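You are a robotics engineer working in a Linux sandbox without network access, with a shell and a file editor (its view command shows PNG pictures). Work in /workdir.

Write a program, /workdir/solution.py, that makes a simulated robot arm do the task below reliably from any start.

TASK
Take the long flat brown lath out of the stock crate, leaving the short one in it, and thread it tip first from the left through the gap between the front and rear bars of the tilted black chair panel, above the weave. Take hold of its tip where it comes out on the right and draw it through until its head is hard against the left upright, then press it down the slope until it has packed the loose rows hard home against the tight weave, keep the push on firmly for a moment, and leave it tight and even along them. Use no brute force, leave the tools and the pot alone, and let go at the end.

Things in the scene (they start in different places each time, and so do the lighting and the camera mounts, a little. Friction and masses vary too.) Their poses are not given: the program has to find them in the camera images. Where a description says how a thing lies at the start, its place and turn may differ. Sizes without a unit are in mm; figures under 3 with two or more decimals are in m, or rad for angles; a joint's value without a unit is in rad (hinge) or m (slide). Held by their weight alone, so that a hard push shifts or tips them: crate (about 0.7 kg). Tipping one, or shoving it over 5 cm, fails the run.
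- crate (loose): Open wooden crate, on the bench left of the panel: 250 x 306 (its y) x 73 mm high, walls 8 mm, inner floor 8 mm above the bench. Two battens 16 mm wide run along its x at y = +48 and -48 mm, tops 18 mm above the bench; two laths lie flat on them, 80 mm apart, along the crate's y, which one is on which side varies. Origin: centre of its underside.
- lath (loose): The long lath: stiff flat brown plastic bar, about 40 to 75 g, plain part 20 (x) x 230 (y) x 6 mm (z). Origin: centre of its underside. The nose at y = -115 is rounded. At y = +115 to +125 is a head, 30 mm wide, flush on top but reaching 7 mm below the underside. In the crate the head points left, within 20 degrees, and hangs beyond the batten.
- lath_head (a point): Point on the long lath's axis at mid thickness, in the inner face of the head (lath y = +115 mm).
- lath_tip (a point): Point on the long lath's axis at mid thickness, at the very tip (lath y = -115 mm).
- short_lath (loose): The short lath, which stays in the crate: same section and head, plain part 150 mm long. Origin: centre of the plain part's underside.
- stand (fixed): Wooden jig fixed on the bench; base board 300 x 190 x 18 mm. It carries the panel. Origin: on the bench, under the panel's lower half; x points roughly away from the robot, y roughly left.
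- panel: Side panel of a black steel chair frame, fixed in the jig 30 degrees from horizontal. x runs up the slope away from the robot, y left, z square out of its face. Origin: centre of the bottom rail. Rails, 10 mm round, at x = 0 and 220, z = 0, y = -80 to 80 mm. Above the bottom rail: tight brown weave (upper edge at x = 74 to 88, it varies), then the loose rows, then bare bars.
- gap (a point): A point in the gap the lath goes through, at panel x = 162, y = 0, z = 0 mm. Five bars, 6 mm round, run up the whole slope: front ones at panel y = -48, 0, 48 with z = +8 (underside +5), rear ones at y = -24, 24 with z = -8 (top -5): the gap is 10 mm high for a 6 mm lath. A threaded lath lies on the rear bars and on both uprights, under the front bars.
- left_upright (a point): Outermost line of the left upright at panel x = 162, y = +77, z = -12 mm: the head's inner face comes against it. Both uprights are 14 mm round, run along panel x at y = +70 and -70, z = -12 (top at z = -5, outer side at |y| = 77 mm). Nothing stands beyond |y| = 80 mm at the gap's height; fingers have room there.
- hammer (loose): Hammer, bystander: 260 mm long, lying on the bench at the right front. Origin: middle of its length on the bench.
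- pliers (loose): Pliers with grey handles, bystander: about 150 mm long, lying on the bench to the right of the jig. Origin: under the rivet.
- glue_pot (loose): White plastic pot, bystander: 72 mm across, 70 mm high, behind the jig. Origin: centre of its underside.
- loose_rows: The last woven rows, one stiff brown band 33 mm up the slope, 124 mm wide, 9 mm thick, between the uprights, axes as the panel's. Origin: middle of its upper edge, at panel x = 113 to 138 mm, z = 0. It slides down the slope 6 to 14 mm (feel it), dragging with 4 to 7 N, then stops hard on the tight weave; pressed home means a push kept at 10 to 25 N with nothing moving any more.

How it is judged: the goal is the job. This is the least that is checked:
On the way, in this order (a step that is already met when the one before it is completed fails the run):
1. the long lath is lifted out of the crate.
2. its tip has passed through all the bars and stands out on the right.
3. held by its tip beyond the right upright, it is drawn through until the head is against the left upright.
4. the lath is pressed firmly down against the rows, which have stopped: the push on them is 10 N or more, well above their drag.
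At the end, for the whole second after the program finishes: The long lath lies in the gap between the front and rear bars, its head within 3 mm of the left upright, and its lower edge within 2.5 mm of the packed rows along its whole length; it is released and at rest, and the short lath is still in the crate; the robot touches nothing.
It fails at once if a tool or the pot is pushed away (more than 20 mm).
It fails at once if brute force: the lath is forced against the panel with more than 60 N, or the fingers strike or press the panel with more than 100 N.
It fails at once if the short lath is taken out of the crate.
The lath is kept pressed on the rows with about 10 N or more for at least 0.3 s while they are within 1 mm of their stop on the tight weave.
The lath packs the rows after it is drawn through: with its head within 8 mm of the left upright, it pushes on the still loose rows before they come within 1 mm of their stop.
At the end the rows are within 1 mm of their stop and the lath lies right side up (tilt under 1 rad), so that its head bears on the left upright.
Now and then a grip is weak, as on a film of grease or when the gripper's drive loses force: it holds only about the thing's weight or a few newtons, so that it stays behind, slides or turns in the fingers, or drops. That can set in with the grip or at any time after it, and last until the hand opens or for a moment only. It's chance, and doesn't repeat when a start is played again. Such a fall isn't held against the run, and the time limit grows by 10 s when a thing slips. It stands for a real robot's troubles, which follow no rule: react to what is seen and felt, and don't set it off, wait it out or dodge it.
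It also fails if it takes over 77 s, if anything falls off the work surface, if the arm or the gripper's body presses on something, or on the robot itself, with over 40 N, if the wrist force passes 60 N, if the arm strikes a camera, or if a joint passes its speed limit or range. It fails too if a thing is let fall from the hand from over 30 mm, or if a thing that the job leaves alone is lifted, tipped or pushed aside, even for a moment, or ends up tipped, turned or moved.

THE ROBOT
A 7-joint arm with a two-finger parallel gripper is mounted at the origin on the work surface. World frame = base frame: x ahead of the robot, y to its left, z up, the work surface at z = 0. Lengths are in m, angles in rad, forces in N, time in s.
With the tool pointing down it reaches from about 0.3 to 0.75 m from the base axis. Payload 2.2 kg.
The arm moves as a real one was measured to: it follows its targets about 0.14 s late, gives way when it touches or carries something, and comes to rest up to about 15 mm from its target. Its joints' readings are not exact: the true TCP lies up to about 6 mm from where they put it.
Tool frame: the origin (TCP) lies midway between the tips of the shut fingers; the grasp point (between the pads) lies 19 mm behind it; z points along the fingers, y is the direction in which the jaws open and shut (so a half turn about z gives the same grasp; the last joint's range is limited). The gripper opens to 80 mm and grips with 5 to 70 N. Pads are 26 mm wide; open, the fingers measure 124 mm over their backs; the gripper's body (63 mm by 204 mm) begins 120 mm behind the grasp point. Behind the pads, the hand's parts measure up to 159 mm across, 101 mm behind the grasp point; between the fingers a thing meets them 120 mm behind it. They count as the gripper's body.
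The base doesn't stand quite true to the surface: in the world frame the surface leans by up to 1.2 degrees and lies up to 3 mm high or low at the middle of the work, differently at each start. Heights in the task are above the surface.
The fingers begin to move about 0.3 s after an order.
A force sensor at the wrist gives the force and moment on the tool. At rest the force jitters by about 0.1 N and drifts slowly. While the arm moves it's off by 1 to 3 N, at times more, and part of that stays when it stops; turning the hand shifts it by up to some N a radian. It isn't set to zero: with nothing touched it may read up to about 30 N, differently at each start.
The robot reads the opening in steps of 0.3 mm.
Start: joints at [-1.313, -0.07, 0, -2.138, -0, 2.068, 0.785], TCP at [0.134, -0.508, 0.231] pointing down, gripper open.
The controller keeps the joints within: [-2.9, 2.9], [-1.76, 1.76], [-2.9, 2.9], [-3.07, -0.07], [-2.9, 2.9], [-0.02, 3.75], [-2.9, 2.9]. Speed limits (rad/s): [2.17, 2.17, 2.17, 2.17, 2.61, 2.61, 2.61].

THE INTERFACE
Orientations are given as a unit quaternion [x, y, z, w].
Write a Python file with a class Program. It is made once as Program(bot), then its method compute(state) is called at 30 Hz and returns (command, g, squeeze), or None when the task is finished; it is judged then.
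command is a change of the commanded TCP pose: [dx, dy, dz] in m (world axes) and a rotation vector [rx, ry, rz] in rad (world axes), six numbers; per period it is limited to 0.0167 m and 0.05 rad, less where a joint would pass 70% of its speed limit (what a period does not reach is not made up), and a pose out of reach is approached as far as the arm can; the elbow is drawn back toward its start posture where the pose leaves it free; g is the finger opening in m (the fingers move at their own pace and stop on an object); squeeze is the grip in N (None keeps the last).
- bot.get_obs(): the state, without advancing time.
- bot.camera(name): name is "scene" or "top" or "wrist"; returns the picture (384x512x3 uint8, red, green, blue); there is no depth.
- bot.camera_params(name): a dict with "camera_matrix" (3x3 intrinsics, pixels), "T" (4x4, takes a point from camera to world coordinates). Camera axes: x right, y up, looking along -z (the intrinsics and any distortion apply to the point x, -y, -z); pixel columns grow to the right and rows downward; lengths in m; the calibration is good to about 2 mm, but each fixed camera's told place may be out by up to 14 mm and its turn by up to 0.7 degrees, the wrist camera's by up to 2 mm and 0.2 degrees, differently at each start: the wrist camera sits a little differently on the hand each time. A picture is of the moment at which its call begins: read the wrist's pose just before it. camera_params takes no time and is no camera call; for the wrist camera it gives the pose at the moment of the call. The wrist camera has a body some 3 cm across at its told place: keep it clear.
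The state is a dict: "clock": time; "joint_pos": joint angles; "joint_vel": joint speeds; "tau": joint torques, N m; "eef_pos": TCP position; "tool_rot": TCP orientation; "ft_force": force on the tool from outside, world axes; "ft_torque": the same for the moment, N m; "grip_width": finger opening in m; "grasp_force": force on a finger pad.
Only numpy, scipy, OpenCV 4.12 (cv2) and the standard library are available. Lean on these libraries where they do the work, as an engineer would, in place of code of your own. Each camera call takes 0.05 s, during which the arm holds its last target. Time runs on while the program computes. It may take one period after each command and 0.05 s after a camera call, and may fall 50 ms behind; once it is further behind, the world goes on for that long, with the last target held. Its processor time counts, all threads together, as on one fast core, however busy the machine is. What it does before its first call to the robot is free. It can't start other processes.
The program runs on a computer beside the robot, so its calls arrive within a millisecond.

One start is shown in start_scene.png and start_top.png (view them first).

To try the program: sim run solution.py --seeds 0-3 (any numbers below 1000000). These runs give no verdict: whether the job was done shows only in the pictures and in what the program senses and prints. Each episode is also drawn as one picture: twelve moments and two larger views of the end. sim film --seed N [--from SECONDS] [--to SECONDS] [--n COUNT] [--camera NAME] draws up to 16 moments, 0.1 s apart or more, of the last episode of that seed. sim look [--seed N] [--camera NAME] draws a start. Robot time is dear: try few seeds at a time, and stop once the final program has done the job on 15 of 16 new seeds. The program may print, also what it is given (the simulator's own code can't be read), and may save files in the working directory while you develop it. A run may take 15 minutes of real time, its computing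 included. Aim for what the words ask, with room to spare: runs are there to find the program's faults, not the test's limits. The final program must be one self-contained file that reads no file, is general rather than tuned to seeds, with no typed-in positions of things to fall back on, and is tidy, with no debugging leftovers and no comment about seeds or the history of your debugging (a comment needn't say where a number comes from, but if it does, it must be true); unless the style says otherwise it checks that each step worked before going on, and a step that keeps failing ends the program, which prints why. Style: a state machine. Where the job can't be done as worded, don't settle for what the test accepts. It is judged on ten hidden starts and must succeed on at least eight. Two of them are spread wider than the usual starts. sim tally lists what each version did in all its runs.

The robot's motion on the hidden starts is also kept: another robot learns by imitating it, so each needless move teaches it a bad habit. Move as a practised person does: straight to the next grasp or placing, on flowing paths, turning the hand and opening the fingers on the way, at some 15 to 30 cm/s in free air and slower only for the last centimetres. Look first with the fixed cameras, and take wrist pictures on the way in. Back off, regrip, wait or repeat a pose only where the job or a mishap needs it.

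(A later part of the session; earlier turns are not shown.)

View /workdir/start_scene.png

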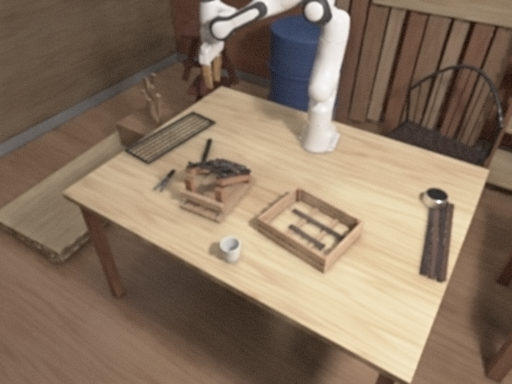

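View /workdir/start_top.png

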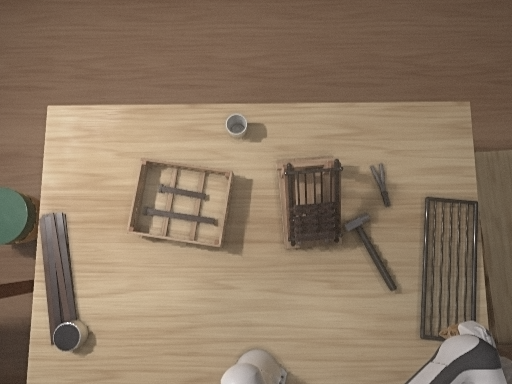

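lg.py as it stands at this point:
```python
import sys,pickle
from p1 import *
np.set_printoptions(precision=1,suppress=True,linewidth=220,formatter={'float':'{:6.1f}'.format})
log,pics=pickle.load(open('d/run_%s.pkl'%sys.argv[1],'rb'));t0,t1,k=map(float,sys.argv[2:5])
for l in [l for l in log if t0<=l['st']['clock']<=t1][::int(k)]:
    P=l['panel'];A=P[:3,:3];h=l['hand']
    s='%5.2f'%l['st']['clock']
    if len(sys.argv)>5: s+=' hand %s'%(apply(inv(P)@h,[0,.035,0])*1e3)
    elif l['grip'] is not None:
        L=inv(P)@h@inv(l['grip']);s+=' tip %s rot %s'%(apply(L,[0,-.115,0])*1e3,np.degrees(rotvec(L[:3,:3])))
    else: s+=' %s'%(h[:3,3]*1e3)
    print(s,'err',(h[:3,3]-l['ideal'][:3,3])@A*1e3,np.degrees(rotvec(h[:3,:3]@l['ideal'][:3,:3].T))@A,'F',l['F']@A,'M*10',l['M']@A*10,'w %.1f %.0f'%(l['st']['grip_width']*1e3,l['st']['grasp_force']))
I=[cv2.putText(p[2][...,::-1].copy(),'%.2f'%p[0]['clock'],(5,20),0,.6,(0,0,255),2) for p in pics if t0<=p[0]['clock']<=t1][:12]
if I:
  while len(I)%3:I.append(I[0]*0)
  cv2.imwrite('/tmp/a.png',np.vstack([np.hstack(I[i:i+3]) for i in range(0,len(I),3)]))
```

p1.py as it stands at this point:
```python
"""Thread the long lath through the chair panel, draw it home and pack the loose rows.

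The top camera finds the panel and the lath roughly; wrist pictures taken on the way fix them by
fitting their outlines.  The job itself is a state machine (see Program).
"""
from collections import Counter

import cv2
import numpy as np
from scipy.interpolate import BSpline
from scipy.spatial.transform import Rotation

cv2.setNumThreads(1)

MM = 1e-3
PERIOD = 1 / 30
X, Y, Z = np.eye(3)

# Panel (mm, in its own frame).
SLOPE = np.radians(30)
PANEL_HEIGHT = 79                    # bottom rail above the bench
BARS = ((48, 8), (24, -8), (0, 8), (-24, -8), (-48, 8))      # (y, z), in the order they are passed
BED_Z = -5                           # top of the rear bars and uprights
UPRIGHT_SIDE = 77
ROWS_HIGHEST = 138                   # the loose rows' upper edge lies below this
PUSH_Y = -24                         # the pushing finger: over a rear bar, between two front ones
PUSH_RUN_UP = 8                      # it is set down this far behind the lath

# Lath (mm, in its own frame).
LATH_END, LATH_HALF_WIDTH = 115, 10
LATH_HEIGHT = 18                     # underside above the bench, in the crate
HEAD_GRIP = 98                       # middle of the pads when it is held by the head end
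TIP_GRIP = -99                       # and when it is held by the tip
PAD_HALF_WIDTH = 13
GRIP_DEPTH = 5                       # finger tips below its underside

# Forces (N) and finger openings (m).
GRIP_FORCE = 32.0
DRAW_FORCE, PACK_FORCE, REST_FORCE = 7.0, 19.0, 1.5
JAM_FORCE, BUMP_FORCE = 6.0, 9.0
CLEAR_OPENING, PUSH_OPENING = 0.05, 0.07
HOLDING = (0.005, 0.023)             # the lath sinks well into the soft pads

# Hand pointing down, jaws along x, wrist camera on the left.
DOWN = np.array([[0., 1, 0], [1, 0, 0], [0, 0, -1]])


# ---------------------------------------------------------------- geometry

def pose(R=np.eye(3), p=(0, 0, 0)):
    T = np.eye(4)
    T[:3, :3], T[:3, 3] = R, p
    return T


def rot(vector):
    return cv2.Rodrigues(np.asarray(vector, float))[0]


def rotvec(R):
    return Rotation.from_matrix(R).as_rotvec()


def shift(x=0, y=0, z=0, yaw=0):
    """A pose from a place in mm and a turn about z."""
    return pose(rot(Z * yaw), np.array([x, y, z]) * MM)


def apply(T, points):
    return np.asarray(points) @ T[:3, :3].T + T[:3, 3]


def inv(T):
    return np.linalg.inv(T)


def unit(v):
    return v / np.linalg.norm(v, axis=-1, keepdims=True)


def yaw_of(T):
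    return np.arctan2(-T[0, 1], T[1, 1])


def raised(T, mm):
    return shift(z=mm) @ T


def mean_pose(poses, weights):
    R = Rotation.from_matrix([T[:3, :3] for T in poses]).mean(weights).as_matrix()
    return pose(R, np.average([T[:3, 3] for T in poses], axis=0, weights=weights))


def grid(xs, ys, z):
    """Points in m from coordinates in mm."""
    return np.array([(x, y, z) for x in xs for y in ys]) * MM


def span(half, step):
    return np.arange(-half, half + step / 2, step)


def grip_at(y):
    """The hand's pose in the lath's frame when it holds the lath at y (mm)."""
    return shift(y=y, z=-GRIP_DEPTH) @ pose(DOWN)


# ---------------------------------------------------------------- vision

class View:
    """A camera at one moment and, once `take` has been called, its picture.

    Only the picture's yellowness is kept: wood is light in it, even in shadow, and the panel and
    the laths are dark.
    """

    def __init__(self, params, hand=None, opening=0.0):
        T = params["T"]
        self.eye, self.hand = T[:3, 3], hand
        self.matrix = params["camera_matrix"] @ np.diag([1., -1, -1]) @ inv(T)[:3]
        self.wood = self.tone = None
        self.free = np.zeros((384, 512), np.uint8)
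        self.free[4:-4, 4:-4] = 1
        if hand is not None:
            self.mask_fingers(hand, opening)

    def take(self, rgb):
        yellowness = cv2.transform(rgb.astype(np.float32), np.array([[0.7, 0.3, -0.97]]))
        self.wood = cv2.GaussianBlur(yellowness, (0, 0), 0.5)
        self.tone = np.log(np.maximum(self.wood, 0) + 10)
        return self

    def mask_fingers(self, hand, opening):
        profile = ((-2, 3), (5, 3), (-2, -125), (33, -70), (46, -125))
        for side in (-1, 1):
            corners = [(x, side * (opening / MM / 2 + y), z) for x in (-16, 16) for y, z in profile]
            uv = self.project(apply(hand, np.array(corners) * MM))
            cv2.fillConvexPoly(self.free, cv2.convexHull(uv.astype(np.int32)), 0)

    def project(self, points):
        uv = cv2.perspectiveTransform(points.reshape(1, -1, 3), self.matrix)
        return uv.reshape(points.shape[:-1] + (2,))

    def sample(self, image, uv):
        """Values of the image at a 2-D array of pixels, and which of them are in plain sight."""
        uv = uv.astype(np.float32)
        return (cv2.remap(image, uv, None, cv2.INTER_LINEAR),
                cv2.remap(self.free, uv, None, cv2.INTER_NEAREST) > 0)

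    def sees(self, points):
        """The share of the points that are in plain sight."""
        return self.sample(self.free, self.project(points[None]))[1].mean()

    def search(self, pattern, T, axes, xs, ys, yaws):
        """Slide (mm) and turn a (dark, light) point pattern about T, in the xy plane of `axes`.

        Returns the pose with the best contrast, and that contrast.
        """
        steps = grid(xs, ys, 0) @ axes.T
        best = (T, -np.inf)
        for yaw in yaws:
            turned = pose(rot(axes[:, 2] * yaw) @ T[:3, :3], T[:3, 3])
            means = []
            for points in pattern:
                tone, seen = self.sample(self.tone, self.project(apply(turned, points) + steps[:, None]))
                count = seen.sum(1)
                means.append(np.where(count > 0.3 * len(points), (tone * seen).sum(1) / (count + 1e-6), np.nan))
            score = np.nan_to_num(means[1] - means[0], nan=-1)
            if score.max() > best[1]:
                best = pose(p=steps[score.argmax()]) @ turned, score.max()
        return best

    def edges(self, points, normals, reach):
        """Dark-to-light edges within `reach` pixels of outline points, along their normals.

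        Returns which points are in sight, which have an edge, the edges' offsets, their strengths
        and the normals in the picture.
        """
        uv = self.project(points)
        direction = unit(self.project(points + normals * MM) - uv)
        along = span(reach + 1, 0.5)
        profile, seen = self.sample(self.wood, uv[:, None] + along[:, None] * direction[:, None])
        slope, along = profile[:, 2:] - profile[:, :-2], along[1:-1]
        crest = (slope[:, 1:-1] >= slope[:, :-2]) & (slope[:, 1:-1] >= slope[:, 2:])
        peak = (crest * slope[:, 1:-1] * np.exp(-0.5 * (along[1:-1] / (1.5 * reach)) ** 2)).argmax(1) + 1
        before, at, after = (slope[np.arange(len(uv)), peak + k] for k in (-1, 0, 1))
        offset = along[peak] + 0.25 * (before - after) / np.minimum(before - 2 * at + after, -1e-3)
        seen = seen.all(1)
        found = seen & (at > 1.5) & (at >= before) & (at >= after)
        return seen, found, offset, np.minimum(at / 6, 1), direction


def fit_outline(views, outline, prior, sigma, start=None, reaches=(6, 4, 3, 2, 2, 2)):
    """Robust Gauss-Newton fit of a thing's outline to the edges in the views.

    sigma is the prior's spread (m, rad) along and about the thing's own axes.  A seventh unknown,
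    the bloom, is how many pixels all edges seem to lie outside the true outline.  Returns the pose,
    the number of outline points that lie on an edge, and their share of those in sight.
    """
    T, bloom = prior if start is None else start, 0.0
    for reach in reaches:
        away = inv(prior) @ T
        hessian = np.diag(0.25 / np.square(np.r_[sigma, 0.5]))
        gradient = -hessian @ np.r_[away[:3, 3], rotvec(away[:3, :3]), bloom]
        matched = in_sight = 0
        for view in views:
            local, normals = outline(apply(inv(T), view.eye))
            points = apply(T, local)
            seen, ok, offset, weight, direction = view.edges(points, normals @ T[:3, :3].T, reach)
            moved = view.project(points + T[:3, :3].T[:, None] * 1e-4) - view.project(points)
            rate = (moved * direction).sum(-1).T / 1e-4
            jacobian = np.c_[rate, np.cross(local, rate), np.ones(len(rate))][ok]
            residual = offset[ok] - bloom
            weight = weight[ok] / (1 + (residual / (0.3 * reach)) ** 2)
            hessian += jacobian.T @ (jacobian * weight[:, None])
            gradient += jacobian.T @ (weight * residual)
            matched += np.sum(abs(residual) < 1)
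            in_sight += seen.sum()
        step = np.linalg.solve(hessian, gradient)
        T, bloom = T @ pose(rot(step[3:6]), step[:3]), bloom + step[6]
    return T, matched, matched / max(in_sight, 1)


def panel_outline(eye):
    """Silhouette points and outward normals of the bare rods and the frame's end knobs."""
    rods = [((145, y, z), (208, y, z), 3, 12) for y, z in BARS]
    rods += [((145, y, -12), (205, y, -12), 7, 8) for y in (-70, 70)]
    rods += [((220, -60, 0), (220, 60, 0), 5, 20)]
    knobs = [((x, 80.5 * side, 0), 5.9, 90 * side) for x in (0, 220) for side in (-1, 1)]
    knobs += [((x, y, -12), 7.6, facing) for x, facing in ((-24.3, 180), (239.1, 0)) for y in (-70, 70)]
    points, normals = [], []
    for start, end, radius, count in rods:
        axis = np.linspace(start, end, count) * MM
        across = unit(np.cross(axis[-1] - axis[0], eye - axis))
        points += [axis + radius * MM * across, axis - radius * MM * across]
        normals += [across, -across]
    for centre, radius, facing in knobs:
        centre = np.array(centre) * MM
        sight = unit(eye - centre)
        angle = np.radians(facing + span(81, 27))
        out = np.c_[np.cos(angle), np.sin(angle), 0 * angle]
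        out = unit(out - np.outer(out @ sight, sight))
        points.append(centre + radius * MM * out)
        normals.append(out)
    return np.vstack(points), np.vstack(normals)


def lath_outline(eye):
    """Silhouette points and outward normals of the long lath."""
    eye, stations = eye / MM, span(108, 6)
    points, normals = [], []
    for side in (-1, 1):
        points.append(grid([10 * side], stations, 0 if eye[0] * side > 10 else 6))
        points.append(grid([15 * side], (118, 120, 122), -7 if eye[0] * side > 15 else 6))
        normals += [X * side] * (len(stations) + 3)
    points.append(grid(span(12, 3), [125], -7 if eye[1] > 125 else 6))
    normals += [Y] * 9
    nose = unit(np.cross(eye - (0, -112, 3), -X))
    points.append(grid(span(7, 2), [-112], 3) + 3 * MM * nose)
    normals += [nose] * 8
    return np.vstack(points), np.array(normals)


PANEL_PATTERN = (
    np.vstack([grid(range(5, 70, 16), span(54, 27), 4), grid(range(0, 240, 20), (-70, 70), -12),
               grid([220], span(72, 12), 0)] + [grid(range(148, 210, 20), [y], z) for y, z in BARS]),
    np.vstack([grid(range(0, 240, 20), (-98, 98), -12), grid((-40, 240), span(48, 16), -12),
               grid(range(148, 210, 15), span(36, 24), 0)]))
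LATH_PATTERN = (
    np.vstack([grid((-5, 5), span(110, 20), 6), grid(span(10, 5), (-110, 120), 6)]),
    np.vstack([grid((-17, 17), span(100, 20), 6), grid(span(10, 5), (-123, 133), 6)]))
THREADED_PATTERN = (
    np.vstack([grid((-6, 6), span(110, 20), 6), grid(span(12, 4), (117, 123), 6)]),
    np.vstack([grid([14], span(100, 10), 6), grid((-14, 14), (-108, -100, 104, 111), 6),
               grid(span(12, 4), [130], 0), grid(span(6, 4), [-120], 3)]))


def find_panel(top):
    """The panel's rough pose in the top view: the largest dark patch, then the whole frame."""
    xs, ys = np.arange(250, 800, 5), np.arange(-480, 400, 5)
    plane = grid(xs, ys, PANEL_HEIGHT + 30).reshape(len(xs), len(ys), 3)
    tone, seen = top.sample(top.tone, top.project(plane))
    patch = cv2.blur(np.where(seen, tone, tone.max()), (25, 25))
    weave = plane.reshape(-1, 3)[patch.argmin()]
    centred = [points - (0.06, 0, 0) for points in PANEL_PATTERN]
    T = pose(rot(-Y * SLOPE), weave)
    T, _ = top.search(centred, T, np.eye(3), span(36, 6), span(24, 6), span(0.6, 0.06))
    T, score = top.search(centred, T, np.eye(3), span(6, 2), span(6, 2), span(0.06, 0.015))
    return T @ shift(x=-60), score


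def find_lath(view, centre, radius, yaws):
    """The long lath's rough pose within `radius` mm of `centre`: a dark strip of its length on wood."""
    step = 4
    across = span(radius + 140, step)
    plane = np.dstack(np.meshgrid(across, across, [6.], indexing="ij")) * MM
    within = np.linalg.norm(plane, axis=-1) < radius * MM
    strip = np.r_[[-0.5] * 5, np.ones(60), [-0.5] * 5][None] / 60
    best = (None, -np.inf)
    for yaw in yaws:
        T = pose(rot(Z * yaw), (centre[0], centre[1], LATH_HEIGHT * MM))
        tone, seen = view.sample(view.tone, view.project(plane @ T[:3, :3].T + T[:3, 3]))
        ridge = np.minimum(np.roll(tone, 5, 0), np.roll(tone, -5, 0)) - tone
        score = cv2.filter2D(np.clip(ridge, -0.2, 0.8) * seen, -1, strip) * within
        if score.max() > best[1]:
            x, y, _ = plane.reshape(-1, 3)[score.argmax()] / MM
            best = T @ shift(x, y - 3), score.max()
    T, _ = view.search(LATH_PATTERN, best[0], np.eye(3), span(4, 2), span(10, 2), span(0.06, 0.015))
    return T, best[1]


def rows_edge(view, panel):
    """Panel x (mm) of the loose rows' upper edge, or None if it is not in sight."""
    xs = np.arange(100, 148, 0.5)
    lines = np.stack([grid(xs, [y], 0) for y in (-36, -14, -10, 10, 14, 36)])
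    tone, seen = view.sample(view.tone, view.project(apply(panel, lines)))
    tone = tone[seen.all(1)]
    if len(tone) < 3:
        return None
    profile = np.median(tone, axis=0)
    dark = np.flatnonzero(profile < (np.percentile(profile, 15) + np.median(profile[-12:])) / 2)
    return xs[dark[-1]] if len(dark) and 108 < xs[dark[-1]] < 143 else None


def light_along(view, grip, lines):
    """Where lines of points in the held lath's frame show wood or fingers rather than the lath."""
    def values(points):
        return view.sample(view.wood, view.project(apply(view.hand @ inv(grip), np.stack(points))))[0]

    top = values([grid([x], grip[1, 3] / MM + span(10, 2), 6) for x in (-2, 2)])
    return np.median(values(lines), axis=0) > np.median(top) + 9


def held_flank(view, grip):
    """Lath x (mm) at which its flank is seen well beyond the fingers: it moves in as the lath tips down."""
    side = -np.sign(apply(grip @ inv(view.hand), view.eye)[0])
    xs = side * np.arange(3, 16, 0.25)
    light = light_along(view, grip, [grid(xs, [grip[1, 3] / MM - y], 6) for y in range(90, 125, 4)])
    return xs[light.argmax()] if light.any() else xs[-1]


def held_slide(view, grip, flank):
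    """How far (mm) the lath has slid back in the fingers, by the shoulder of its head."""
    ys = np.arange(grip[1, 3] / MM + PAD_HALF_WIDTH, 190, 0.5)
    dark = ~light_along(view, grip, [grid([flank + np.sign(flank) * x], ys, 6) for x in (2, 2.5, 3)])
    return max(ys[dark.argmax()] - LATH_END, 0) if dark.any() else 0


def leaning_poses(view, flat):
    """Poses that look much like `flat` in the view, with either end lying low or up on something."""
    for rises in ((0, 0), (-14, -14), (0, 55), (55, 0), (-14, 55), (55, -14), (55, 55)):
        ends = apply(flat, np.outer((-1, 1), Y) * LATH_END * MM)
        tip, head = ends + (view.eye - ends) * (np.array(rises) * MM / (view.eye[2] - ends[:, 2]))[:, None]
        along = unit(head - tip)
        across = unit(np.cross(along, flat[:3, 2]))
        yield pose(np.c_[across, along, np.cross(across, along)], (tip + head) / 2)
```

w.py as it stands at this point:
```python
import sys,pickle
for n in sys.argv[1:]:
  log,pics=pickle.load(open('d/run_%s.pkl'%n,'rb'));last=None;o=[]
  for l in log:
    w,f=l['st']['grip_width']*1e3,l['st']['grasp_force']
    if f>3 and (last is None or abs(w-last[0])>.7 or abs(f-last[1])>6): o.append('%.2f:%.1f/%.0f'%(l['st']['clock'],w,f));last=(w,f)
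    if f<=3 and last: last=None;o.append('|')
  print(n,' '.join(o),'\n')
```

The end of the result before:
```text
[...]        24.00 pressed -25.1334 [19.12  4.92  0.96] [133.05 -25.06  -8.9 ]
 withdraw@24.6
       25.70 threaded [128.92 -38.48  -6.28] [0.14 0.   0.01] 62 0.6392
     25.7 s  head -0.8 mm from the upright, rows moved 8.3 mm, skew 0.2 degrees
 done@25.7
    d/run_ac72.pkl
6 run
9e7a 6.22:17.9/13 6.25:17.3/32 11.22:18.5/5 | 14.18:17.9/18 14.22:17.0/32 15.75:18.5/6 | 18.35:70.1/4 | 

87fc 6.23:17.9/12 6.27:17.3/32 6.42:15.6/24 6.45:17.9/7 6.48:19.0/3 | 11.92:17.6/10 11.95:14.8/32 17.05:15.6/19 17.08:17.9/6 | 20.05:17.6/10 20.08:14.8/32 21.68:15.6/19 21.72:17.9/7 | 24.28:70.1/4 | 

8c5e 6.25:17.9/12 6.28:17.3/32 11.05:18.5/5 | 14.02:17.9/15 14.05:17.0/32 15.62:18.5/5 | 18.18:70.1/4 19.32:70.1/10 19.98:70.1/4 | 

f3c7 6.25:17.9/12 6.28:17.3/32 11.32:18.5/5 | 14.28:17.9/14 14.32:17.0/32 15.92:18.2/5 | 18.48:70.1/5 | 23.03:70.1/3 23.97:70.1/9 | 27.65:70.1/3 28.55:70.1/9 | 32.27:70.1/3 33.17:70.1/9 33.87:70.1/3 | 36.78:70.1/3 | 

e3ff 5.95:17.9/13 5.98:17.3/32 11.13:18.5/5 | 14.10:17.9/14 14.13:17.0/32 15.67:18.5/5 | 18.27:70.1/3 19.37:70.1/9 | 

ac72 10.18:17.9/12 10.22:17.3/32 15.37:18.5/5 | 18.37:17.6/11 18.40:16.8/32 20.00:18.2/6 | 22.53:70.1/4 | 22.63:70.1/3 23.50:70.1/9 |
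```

```bash
cd /workdir; awk '/^seed 11/,/take_lath/' last.txt; python3 lg.py ac72 2 7 100 >/dev/null; cp /tmp/a.png /tmp/b.png; python3 lg.py f3c7 13.6 20 4 ; python3 - <<'E'
import pickle,cv2,numpy as np
log,pics=pickle.load(open('d/run_f3c7.pkl','rb'))
P=[p for p in pics if 12<p[0]['clock']<22]
cv2.imwrite('/tmp/a.png',np.hstack([cv2.resize(p[2][:330,100:440,::-1],None,fx=2.8,fy=2.8,interpolation=cv2.INTER_CUBIC) for p in P[1:]]))
log,pics=pickle.load(open('d/run_8c5e.pkl','rb'))
v=np.array([l['st']['joint_vel'] for l in log]);i,j=np.unravel_index(abs(v).argmax(),v.shape);print(log[i]['st']['clock'],j,v[i],log[i]['st']['joint_pos'])
E
```

View /tmp/a.png

View /tmp/b.png

```text
seed 11: ran (27.05 s)
  peaks (forces smoothed over 0.04 s; joint_speed as a share of its limit): {'wrist_N': 20.71, 'joint_speed': 0.68}
  printed:
      0.0 s  survey
       0.08 [ 374.74 -185.47   79.  ] [ -9.45 -30.     0.  ] 0.771 [412.28 208.64  18.  ] [-8.59  0.    0.  ] 0.6358
      0.1 s  reach_lath
       2.42 panel [ 393.42 -189.3    72.5 ] [-10.22 -29.32  -0.57] 86 0.4804
       2.63 panel [ 393.99 -187.79   74.26] [-10.43 -30.8   -1.18] 100 0.4386
      3.7 s  inspect_panel
       6.28 panel [ 393.   -191.82   74.57] [-11.03 -30.44  -0.34] 225 0.9109
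       6.28 rows 126.5
      6.3 s  reach_lath
       8.10 lath [431.35 201.98  11.55] [-8.8  -0.43 -0.3 ] 83 0.9432
       8.42 lath [431.48 202.57  11.61] [-8.79 -0.43 -0.26] 170 0.9189
       8.73 lath [431.76 202.91  13.75] [-8.83 -0.43 -0.21] 242 0.8582
      9.5 s  take_lath
seed 11 drawn, picture: /workdir/pics/film_31_11.png
6 run
13.62 tip [ 129.9 -317.9   -5.1] rot [   0.1    1.0   -1.3] err [  -2.9   -1.0   -4.8] [   0.1    1.1    0.1] F [   0.0    0.0    0.0] M*10 [   0.0    0.0    0.0] w 50.0 0
13.75 tip [ 130.1 -319.1   -7.9] rot [   0.1    0.7   -1.4] err [  -2.5   -2.4   -3.5] [   0.1    0.7    0.0] F [   0.2   -0.3    0.6] M*10 [   0.1   -0.3    0.1] w 50.0 0
13.88 tip [ 130.0 -320.3   -8.5] rot [  -0.1    0.5   -1.4] err [  -2.2   -3.7   -4.4] [  -0.1    0.5   -0.0] F [   0.1   -0.4    0.8] M*10 [  -0.3    0.2    0.0] w 50.0 0
14.02 tip [ 132.5 -319.6   -8.7] rot [  -0.0    0.2   -1.4] err [   0.4   -2.9   -4.9] [  -0.1    0.2   -0.0] F [   0.1   -0.3    0.8] M*10 [   0.1    0.2    0.0] w 43.7 0
14.15 tip [ 135.5 -319.9   -6.3] rot [  -0.0   -0.4   -1.4] err [   3.5   -3.3   -2.6] [  -0.1   -0.4   -0.0] F [   0.3   -0.1    1.0] M*10 [   0.0   -0.1   -0.1] w 31.0 0
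14.28 tip [ 136.4 -320.0   -4.4] rot [   0.0   -0.4   -1.0] err [   2.9   -3.3   -0.6] [  -0.0   -0.4    0.4] F [  -0.0   -0.4    0.7] M*10 [  -0.5    0.8    0.4] w 17.9 14
14.42 tip [ 138.6 -117.8   -5.7] rot [   0.1   -0.3   -0.9] err [  -0.4    0.9   -0.0] [   0.0    0.0   -0.0] F [  -0.3   -0.3    0.2] M*10 [  -0.1    1.3    0.2] w 17.0 32
14.55 tip [ 138.1 -118.2   -5.9] rot [   0.2   -0.4   -1.1] err [  -0.8    2.4   -0.3] [   0.1   -0.1   -0.2] F [   0.2   -0.0    0.4] M*10 [   0.5    1.1    0.3] w 17.0 32
14.68 tip [ 137.6 -123.4   -3.7] rot [  -0.1   -0.5   -1.1] err [  -1.3    3.1    1.9] [  -0.1   -0.2   -0.2] F [  -0.4    0.1    0.2] M*10 [   0.5    1.7    0.5] w 17.0 32
14.82 tip [ 140.0 -131.7    0.3] rot [  -0.2   -0.9   -1.2] err [   1.2    3.9    5.9] [  -0.2   -0.6   -0.2] F [   0.0    0.2    0.4] M*10 [   0.3    1.2    0.3] w 17.0 32
14.95 tip [ 139.5 -141.3   -0.7] rot [   0.0   -0.7   -1.1] err [   0.6    3.9    4.9] [  -0.0   -0.4   -0.1] F [   0.1    0.4    0.1] M*10 [   0.6    1.3    0.5] w 17.0 32
15.08 tip [ 138.6 -154.2   -3.6] rot [  -0.2   -0.3   -1.1] err [  -0.3   -0.5    2.0] [  -0.2   -0.0   -0.1] F [  -0.1    0.1    0.3] M*10 [  -0.9    1.2    0.3] w 17.0 32
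15.22 tip [ 138.7 -157.7   -7.3] rot [   0.4   -0.2   -1.0] err [  -0.3    2.3   -1.7] [   0.4    0.1   -0.0] F [  -0.1    1.8    1.5] M*10 [   7.0    1.7    0.5] w 17.0 32
15.35 tip [ 139.2 -158.5   -7.9] rot [   0.7   -0.2   -0.9] err [   0.2    6.8   -2.1] [   0.7    0.1    0.1] F [  -0.6    3.8    1.4] M*10 [  12.7    2.0    0.6] w 17.0 32
15.48 tip [ 139.5 -159.2   -7.9] rot [   0.8   -0.3   -0.7] err [   0.5   12.9   -2.1] [   0.8    0.0    0.2] F [  -0.4    5.2    0.7] M*10 [  16.0    1.9    0.5] w 17.0 32
15.62 tip [ 139.8 -160.8   -7.4] rot [   1.0   -0.4   -0.6] err [   0.0    0.1   -0.1] [   0.1   -0.0    0.0] F [  -0.2    7.8    0.5] M*10 [  25.2    1.6    0.6] w 17.0 32
15.75 tip [ 140.4 -160.2   -8.4] rot [   1.1   -0.4   -0.4] err [   0.6    1.9   -1.2] [   0.1   -0.0    0.3] F [  -0.1    2.9    0.5] M*10 [   9.5    1.4    0.3] w 17.0 32
15.88 tip [ 140.6 -160.3   -9.0] rot [   1.1   -0.4   -0.2] err [   0.7    2.5   -1.7] [   0.1   -0.0    0.4] F [   0.2    3.0    0.7] M*10 [   9.5    0.9   -0.0] w 17.0 32
16.02 tip [ 139.4 -164.8   -7.5] rot [   0.5   -0.3   -0.2] err [  -0.5   -1.9   -0.4] [  -0.4    0.0    0.4] F [   0.1    0.3    0.8] M*10 [   1.1    0.3    0.1] w 26.4 0
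16.15 tip [ 138.7 -167.6   -6.4] rot [   0.3   -0.4   -0.5] err [  -1.1   -4.8    0.2] [  -0.6   -0.0    0.2] F [   0.0    0.0    0.0] M*10 [   0.0    0.0    0.0] w 39.5 0
16.28 tip [ 138.7 -167.4   -5.8] rot [   0.4   -0.1   -0.5] err [  -1.1   -4.6   -3.8] [  -0.6    0.2    0.1] F [   0.0    0.0    0.0] M*10 [   0.0    0.0    0.0] w 49.1 0
16.42 tip [ 140.6 -167.9    4.1] rot [   0.6   -0.0   -0.5] err [   0.9   -5.4   -6.2] [  -0.3    0.3    0.1] F [   0.0    0.0    0.0] M*10 [   0.0    0.0    0.0] w 53.4 0
16.55 tip [ 143.2 -168.1   25.0] rot [   0.7   -0.1   -0.6] err [   4.1   -8.6   -1.2] [  -0.2   -0.2    0.0] F [   0.0    0.0    0.0] M*10 [   0.0    0.0    0.0] w 65.6 0
16.68 tip [ 140.8 -156.9   41.5] rot [   0.8    0.9   -0.6] err [   2.6   -6.3    2.6] [  -0.1   -0.3   -0.0] F [   0.0    0.0    0.0] M*10 [   0.0    0.0    0.0] w 69.9 0
16.82 tip [ 137.7 -134.7   48.5] rot [   1.0    3.3   -0.6] err [   1.3   -1.8    1.2] [   0.2   -0.0   -0.0] F [   0.0    0.0    0.0] M*10 [   0.0    0.0    0.0] w 69.9 0
16.95 tip [ 135.4 -109.2   52.3] rot [   0.9    6.3   -0.5] err [   1.4   -0.3    0.3] [   0.3    0.0   -0.1] F [   0.0    0.0    0.0] M*10 [   0.0    0.0    0.0] w 69.9 0
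17.08 tip [ 133.1  -83.3   54.9] rot [   0.6    9.0   -0.3] err [   1.4    1.1    0.8] [   0.2   -0.2   -0.0] F [   0.0    0.0    0.0] M*10 [   0.0    0.0    0.0] w 69.9 0
17.22 tip [ 130.2  -60.3   55.1] rot [   0.4   11.5   -0.2] err [   0.5    3.2    1.6] [   0.2   -0.2    0.0] F [  -0.5    0.1    0.5] M*10 [   0.6   -0.6   -0.2] w 69.9 0
17.35 tip [ 127.8  -45.1   52.0] rot [   0.2   13.4   -0.1] err [  -0.3    2.9    2.4] [   0.1   -0.2   -0.0] F [  -0.6   -0.5    0.5] M*10 [   0.4   -1.2   -0.1] w 69.9 0
17.48 tip [ 125.6  -34.4   46.1] rot [   0.3   14.6   -0.1] err [  -1.7    4.7    5.3] [   0.2   -0.1   -0.1] F [  -0.4   -0.0    0.7] M*10 [   0.6   -1.4   -0.2] w 69.9 0
17.62 tip [ 125.3  -31.7   36.3] rot [   0.1   14.9   -0.0] err [  -1.7    4.5    7.7] [   0.1   -0.2   -0.0] F [   0.0   -0.2    1.0] M*10 [   0.4   -2.2   -0.1] w 69.9 0
17.75 tip [ 121.4  -32.3   20.7] rot [  -0.0   15.3    0.0] err [  -5.6    3.7    2.8] [  -0.0    0.2    0.0] F [  -0.5   -0.5   -0.1] M*10 [   0.0   -1.8   -0.1] w 69.9 0
17.88 tip [ 119.4  -34.8   10.2] rot [  -0.0   15.6   -0.0] err [  -6.5    1.6   -1.6] [  -0.1    0.5   -0.0] F [  -0.3   -0.4   -0.6] M*10 [  -0.2   -2.6   -0.1] w 69.9 0
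18.02 tip [ 117.7  -36.8    6.2] rot [  -0.2   15.5   -0.2] err [  -2.3   -0.2   -2.6] [  -0.3    0.5   -0.2] F [   0.6    0.8    1.9] M*10 [   3.1   -3.6   -0.6] w 69.9 1
18.15 tip [ 116.2  -37.0    5.0] rot [  -0.1   15.1   -0.2] err [   4.9   -0.4   -2.8] [  -0.2    0.1   -0.1] F [   1.4    1.2    3.4] M*10 [   4.7   -6.5   -0.8] w 70.1 2
18.28 tip [ 113.2  -38.0    4.2] rot [  -0.1   14.9   -0.0] err [  10.9   -1.4   -5.2] [  -0.1   -0.1   -0.0] F [   3.4    1.7    3.9] M*10 [   5.8  -11.4   -0.9] w 70.1 2
18.42 tip [ 109.8  -38.2    4.8] rot [  -0.1   14.8    0.0] err [  16.3   -1.6   -7.8] [  -0.2   -0.2    0.0] F [   4.2    0.7    2.8] M*10 [   4.1  -14.0   -0.5] w 70.1 2
18.55 tip [ 106.8  -38.2    5.7] rot [  -0.2   14.5    0.0] err [  22.1   -1.3   -9.7] [  -0.3   -0.5    0.1] F [   8.0    1.1   -1.1] M*10 [   4.2  -28.1   -0.8] w 70.1 5
18.68 tip [ 105.4  -38.3    5.2] rot [  -0.4   14.3    0.1] err [  29.4   -1.0  -10.0] [  -0.4   -0.7    0.1] F [   9.8    1.1    0.1] M*10 [   4.0  -33.1   -0.8] w 70.1 5
18.82 tip [ 103.0  -38.6    4.9] rot [  -0.3   14.4    0.1] err [  35.6   -0.7   -7.9] [  -0.3   -0.6    0.1] F [  11.4    1.7    2.0] M*10 [   5.7  -36.9   -1.2] w 70.1 6
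18.95 tip [  99.8  -38.8    4.9] rot [  -0.2   14.4    0.1] err [  41.0   -0.4   -6.7] [  -0.2   -0.6    0.1] F [  13.2    2.4    2.2] M*10 [   7.6  -41.9   -1.8] w 70.1 6
19.08 tip [  97.6  -38.8    5.2] rot [  -0.2   14.3    0.1] err [  47.3   -0.3   -6.9] [  -0.2   -0.7    0.1] F [  16.3    2.6    0.5] M*10 [   9.5  -53.0   -2.2] w 70.1 9
19.22 tip [  97.4  -38.9    5.3] rot [  -0.3   14.3    0.1] err [  53.4   -0.3   -6.9] [  -0.3   -0.7    0.2] F [  18.3    2.6   -0.5] M*10 [   9.7  -58.3   -2.2] w 70.1 9
19.35 tip [  97.4  -38.8    5.3] rot [  -0.3   14.3    0.1] err [  56.3   -0.3   -5.1] [  -0.3   -0.7    0.2] F [  18.3    2.6   -0.5] M*10 [   9.5  -58.7   -2.2] w 70.1 9
19.48 tip [  97.4  -38.8    5.3] rot [  -0.3   14.3    0.1] err [  57.4   -0.2   -2.3] [  -0.3   -0.7    0.2] F [  18.2    2.1   -0.3] M*10 [   8.0  -58.1   -2.1] w 70.1 9
19.62 tip [  97.3  -38.7    5.2] rot [  -0.3   14.3    0.1] err [  58.0   -0.2    0.6] [  -0.3   -0.7    0.2] F [  18.6    1.8    0.2] M*10 [   7.1  -59.1   -1.9] w 70.1 9
19.75 tip [  97.2  -38.7    5.1] rot [  -0.3   14.3    0.1] err [  58.7   -0.1    3.0] [  -0.3   -0.7    0.2] F [  19.3    1.6    0.9] M*10 [   6.2  -61.0   -1.9] w 70.1 10
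19.88 tip [  97.4  -38.5    5.0] rot [  -0.2   14.3    0.1] err [  57.1    0.0    4.5] [  -0.3   -0.7    0.2] F [  18.4    0.5    1.3] M*10 [   3.0  -58.3   -1.4] w 70.1 9
7.3833 3 [ 1.08537887e-03 -1.00072684e+00 -1.27625110e-01 -1.49652882e+00
 -4.99055069e-01  1.17613201e+00  2.33304708e-03] [ 0.31381533  0.3146848   0.11529722 -1.97001124 -0.18952358  2.47007998
 -0.23312859]
```

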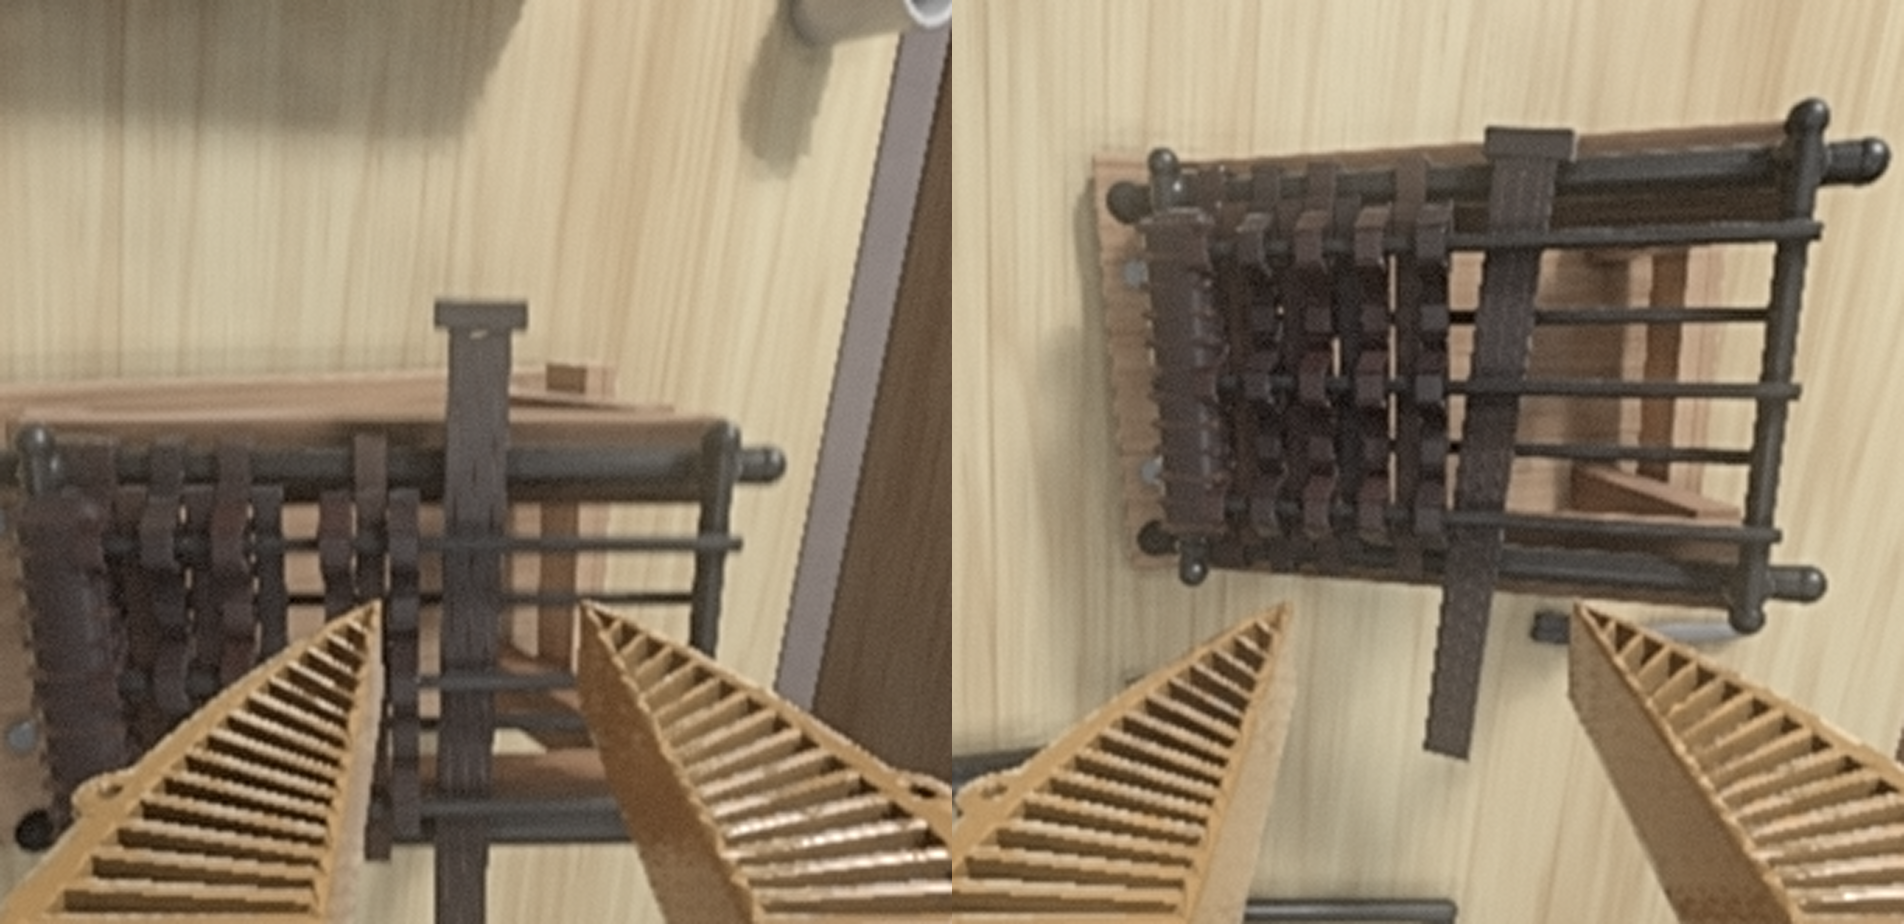

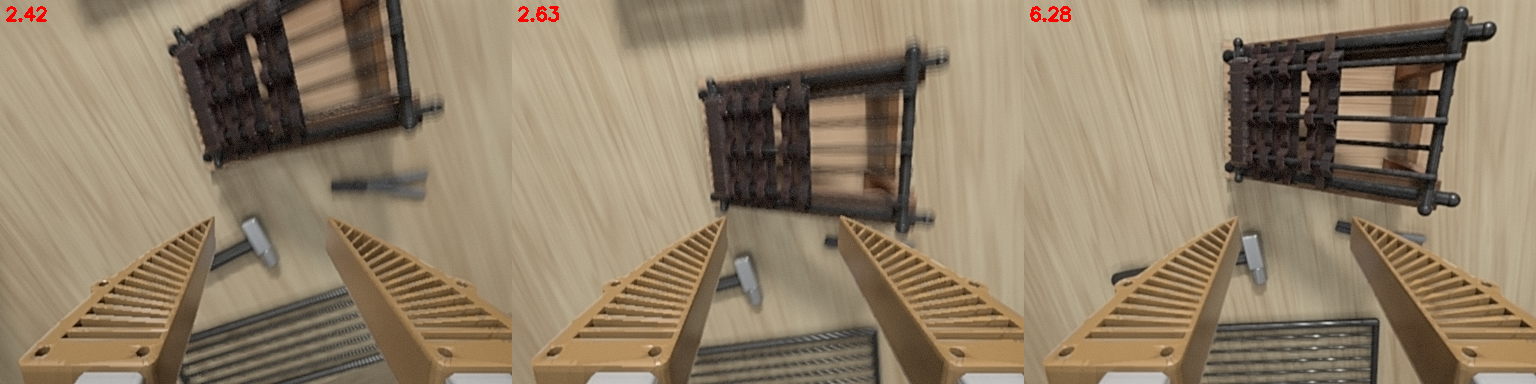

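```bash
cd /workdir; python3 - <<'E'
s=open('p1.py').read()
s=s.replace('''    def __init__(self, params, hand=None, opening=0.0):
        T = params["T"]
        self.eye, self.hand = T[:3, 3], hand
        self.matrix = params["camera_matrix"] @ np.diag([1., -1, -1]) @ inv(T)[:3]
''','''    def __init__(self, params, hand=None, opening=0.0, twist=np.zeros(6)):
        T = params["T"]
        self.eye, self.hand, self.lag = T[:3, 3], hand, 0.0
        self.matrix = self.told = params["camera_matrix"] @ np.diag([1., -1, -1]) @ inv(T)[:3]
        self.spin = twist[3:]                # the camera's motion, as a flow over the world's points
        self.velocity = twist[:3] if hand is None else twist[:3] - np.cross(self.spin, hand[:3, 3])
''')
s=s.replace('''    def mask_fingers(''','''    def backdate(self, lag):
        """A moving camera's blurred picture shows the world as from `lag` seconds before the call."""
        self.lag, self.matrix = lag, self.told @ pose(rot(self.spin * lag), self.velocity * lag)
        return self

    def mask_fingers(''')
a=s.index('def fit_outline');b=s.index('def panel_outline')
s=s[:a]+'''def fit_outline(views, outline, prior, sigma, start=None, reaches=(6, 4, 3, 2, 2, 2), fit_lag=False):
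    """Robust Gauss-Newton fit of a thing's outline to the edges in the views.

    sigma is the prior's spread (m, rad) along and about the thing's own axes.  Two more unknowns
    are the bloom, by which all edges seem to lie outside the true outline (pixels), and, if asked
    for, the views' common lag.  Returns the pose, the number of outline points that lie on an
    edge, and their share of those in sight.
    """
    T, bloom, lag = prior if start is None else start, 0.0, views[0].lag
    for reach in reaches:
        away = inv(prior) @ T
        hessian = np.diag(0.25 / np.square(np.r_[sigma, 0.5, USUAL_LAG if fit_lag else 1e-7]))
        gradient = -hessian @ np.r_[away[:3, 3], rotvec(away[:3, :3]), bloom, (lag - USUAL_LAG) * fit_lag]
        matched = in_sight = 0
        for view in views:
            local, normals = outline(apply(inv(T), view.backdate(lag).eye))
            points = apply(T, local)
            seen, ok, offset, weight, direction = view.edges(points, normals @ T[:3, :3].T, reach)
            moved = view.project(points + T[:3, :3].T[:, None] * 1e-4) - view.project(points)
            rate = (moved * direction).sum(-1).T / 1e-4
            flow = (view.velocity + np.cross(view.spin, points)) @ T[:3, :3]
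            jacobian = np.c_[rate, np.cross(local, rate), np.ones(len(rate)), (rate * flow).sum(1)][ok]
            residual = offset[ok] - bloom
            weight = weight[ok] / (1 + (residual / (0.3 * reach)) ** 2)
            hessian += jacobian.T @ (jacobian * weight[:, None])
            gradient += jacobian.T @ (weight * residual)
            matched += np.sum(abs(residual) < 1)
            in_sight += seen.sum()
        step = np.linalg.solve(hessian, gradient)
        T, bloom = T @ pose(rot(step[3:6]), step[:3]), bloom + step[6]
        lag = np.clip(lag + step[7], 0, 4 * USUAL_LAG)
    return T, matched, matched / max(in_sight, 1)


'''+s[b:]
s=s.replace("PERIOD = 1 / 30\n","PERIOD = 1 / 30\nUSUAL_LAG = 0.007                    # s, from the middle of a wrist exposure to the camera call\n")
s=s.replace("PUSH_Y = -24                         # the pushing finger: over a rear bar, between two front ones","PUSH_Y = 24                          # the pushing finger: over a rear bar, between two front ones")
open('p1.py','w').write(s)
E
cat > t7.py <<'E'
import sys,pickle
from p1 import *
np.set_printoptions(precision=2,suppress=True,linewidth=200)
def show(T): return "%s %s" % (T[:3, 3] * 1e3, np.degrees(Rotation.from_matrix(T[:3, :3]).as_euler('ZYX')))
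for n in sys.argv[1:]:
    log,pics=pickle.load(open('d/run_%s.pkl'%n,'rb'));t=np.array([l['st']['clock'] for l in log])
    k=next(i for i,l in enumerate(log) if l['grip'] is not None);L=log[k]['hand']@inv(log[k]['grip'])
    V=[]
    for o,p,im,nm in pics[1:]:
        if o['clock']>t[k]+.02:break
        i=abs(t-o['clock']).argmin();a,b=log[i-1]['hand'],log[i]['hand']
        tw=np.r_[b[:3,3]-a[:3,3],rotvec(b[:3,:3]@a[:3,:3].T)]/(t[i]-t[i-1])
        v=View(p,b,o['grip_width'],tw).take(im)
        if apply(inv(L),b[:3,3])[1]>-.075 and o['grip_width']>.03:V.append(v);
    print(n,len(V),[v.velocity.round(2) for v in V])
    for fl in(0,1):
        for v in V:v.backdate(.007*fl)
        T,m,s=fit_outline(V,lath_outline,L,(0.02, 0.02, 0.004, 0.006, 0.003, 0.1),fit_lag=fl);print('  ',show(T),m,round(s,2),round(V[0].lag*1e3,1))
E
python3 t7.py 9e7a 8c5e f3c7 e3ff ac72 03c7 5ae4 e31a 29f5
```

```text
9e7a 4 [array([ 0.05,  0.29, -0.07]), array([0.02, 0.29, 0.01]), array([-0.03,  0.12, -0.06]), array([-0.  ,  0.02, -0.2 ])]
   [569.4  251.74  27.18] [-2.36  1.1  -0.34] 328 0.87 0.0
   [569.42 252.67  28.58] [-2.34  1.11  0.29] 315 0.83 0.0
8c5e 4 [array([ 0.06,  0.37, -0.08]), array([ 0.03,  0.31, -0.04]), array([-0.01,  0.12, -0.06]), array([ 0.01,  0.01, -0.21])]
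   [630.56 194.28  19.84] [-4.88  0.3   0.64] 321 0.85 0.0
   [630.24 191.56  18.83] [-4.86  0.35  0.1 ] 340 0.9 12.4
f3c7 4 [array([ 0.02,  0.27, -0.06]), array([ 0.  ,  0.29, -0.06]), array([-0.01,  0.15, -0.12]), array([-0.01,  0.04, -0.19])]
   [485.72 186.93  19.48] [6.68 1.18 0.32] 312 0.83 0.0
   [485.74 186.49  19.32] [6.66 1.18 0.11] 310 0.82 2.6
e3ff 4 [array([-0.04,  0.2 , -0.08]), array([-0.05,  0.27, -0.04]), array([-0.02,  0.16, -0.11]), array([-0.  ,  0.05, -0.19])]
   [409.36 156.84  25.1 ] [6.64 1.17 2.42] 353 0.93 0.0
   [409.72 155.07  24.51] [6.58 1.14 1.44] 368 0.97 10.1
ac72 3 [array([-0.  ,  0.32, -0.06]), array([ 0.01,  0.29, -0.09]), array([ 0.03,  0.16, -0.14])]
   [431.75 203.    14.27] [-8.81 -0.43 -0.04] 244 0.87 0.0
   [431.35 197.76  12.99] [-8.78 -0.43  0.02] 260 0.92 15.3
03c7 4 [array([-0.05,  0.31, -0.08]), array([ 0.01,  0.3 , -0.05]), array([ 0.03,  0.16, -0.12]), array([ 0.  ,  0.04, -0.18])]
   [473.83 187.88  22.16] [-7.94  1.03 -0.  ] 339 0.9 0.0
   [473.72 185.5   22.28] [-7.92  1.06  0.01] 346 0.92 8.3
5ae4 4 [array([-0.02,  0.33, -0.1 ]), array([ 0.03,  0.3 , -0.07]), array([ 0.02,  0.14, -0.07]), array([ 0.  ,  0.03, -0.19])]
   [589.36 186.25  21.36] [-12.51   0.68   2.24] 325 0.88 0.0
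   [589.27 185.4   21.3 ] [-12.51   0.67   1.82] 331 0.9 6.4
e31a 4 [array([ 0.06,  0.19, -0.07]), array([ 0.04,  0.23, -0.07]), array([-0.03,  0.14, -0.05]), array([ 0.  ,  0.03, -0.2 ])]
   [580.83 221.94  24.96] [1.99 0.48 0.9 ] 345 0.93 0.0
   [580.84 221.44  24.98] [1.99 0.48 0.91] 344 0.92 1.8
29f5 4 [array([-0.07,  0.4 , -0.09]), array([-0.04,  0.37, -0.07]), array([ 0.  ,  0.15, -0.09]), array([ 0.01,  0.03, -0.2 ])]
   [482.2  341.97  21.21] [-2.24  1.25  1.12] 349 0.95 0.0
   [482.15 340.17  19.86] [-2.26  1.23  0.3 ] 353 0.96 7.3
```

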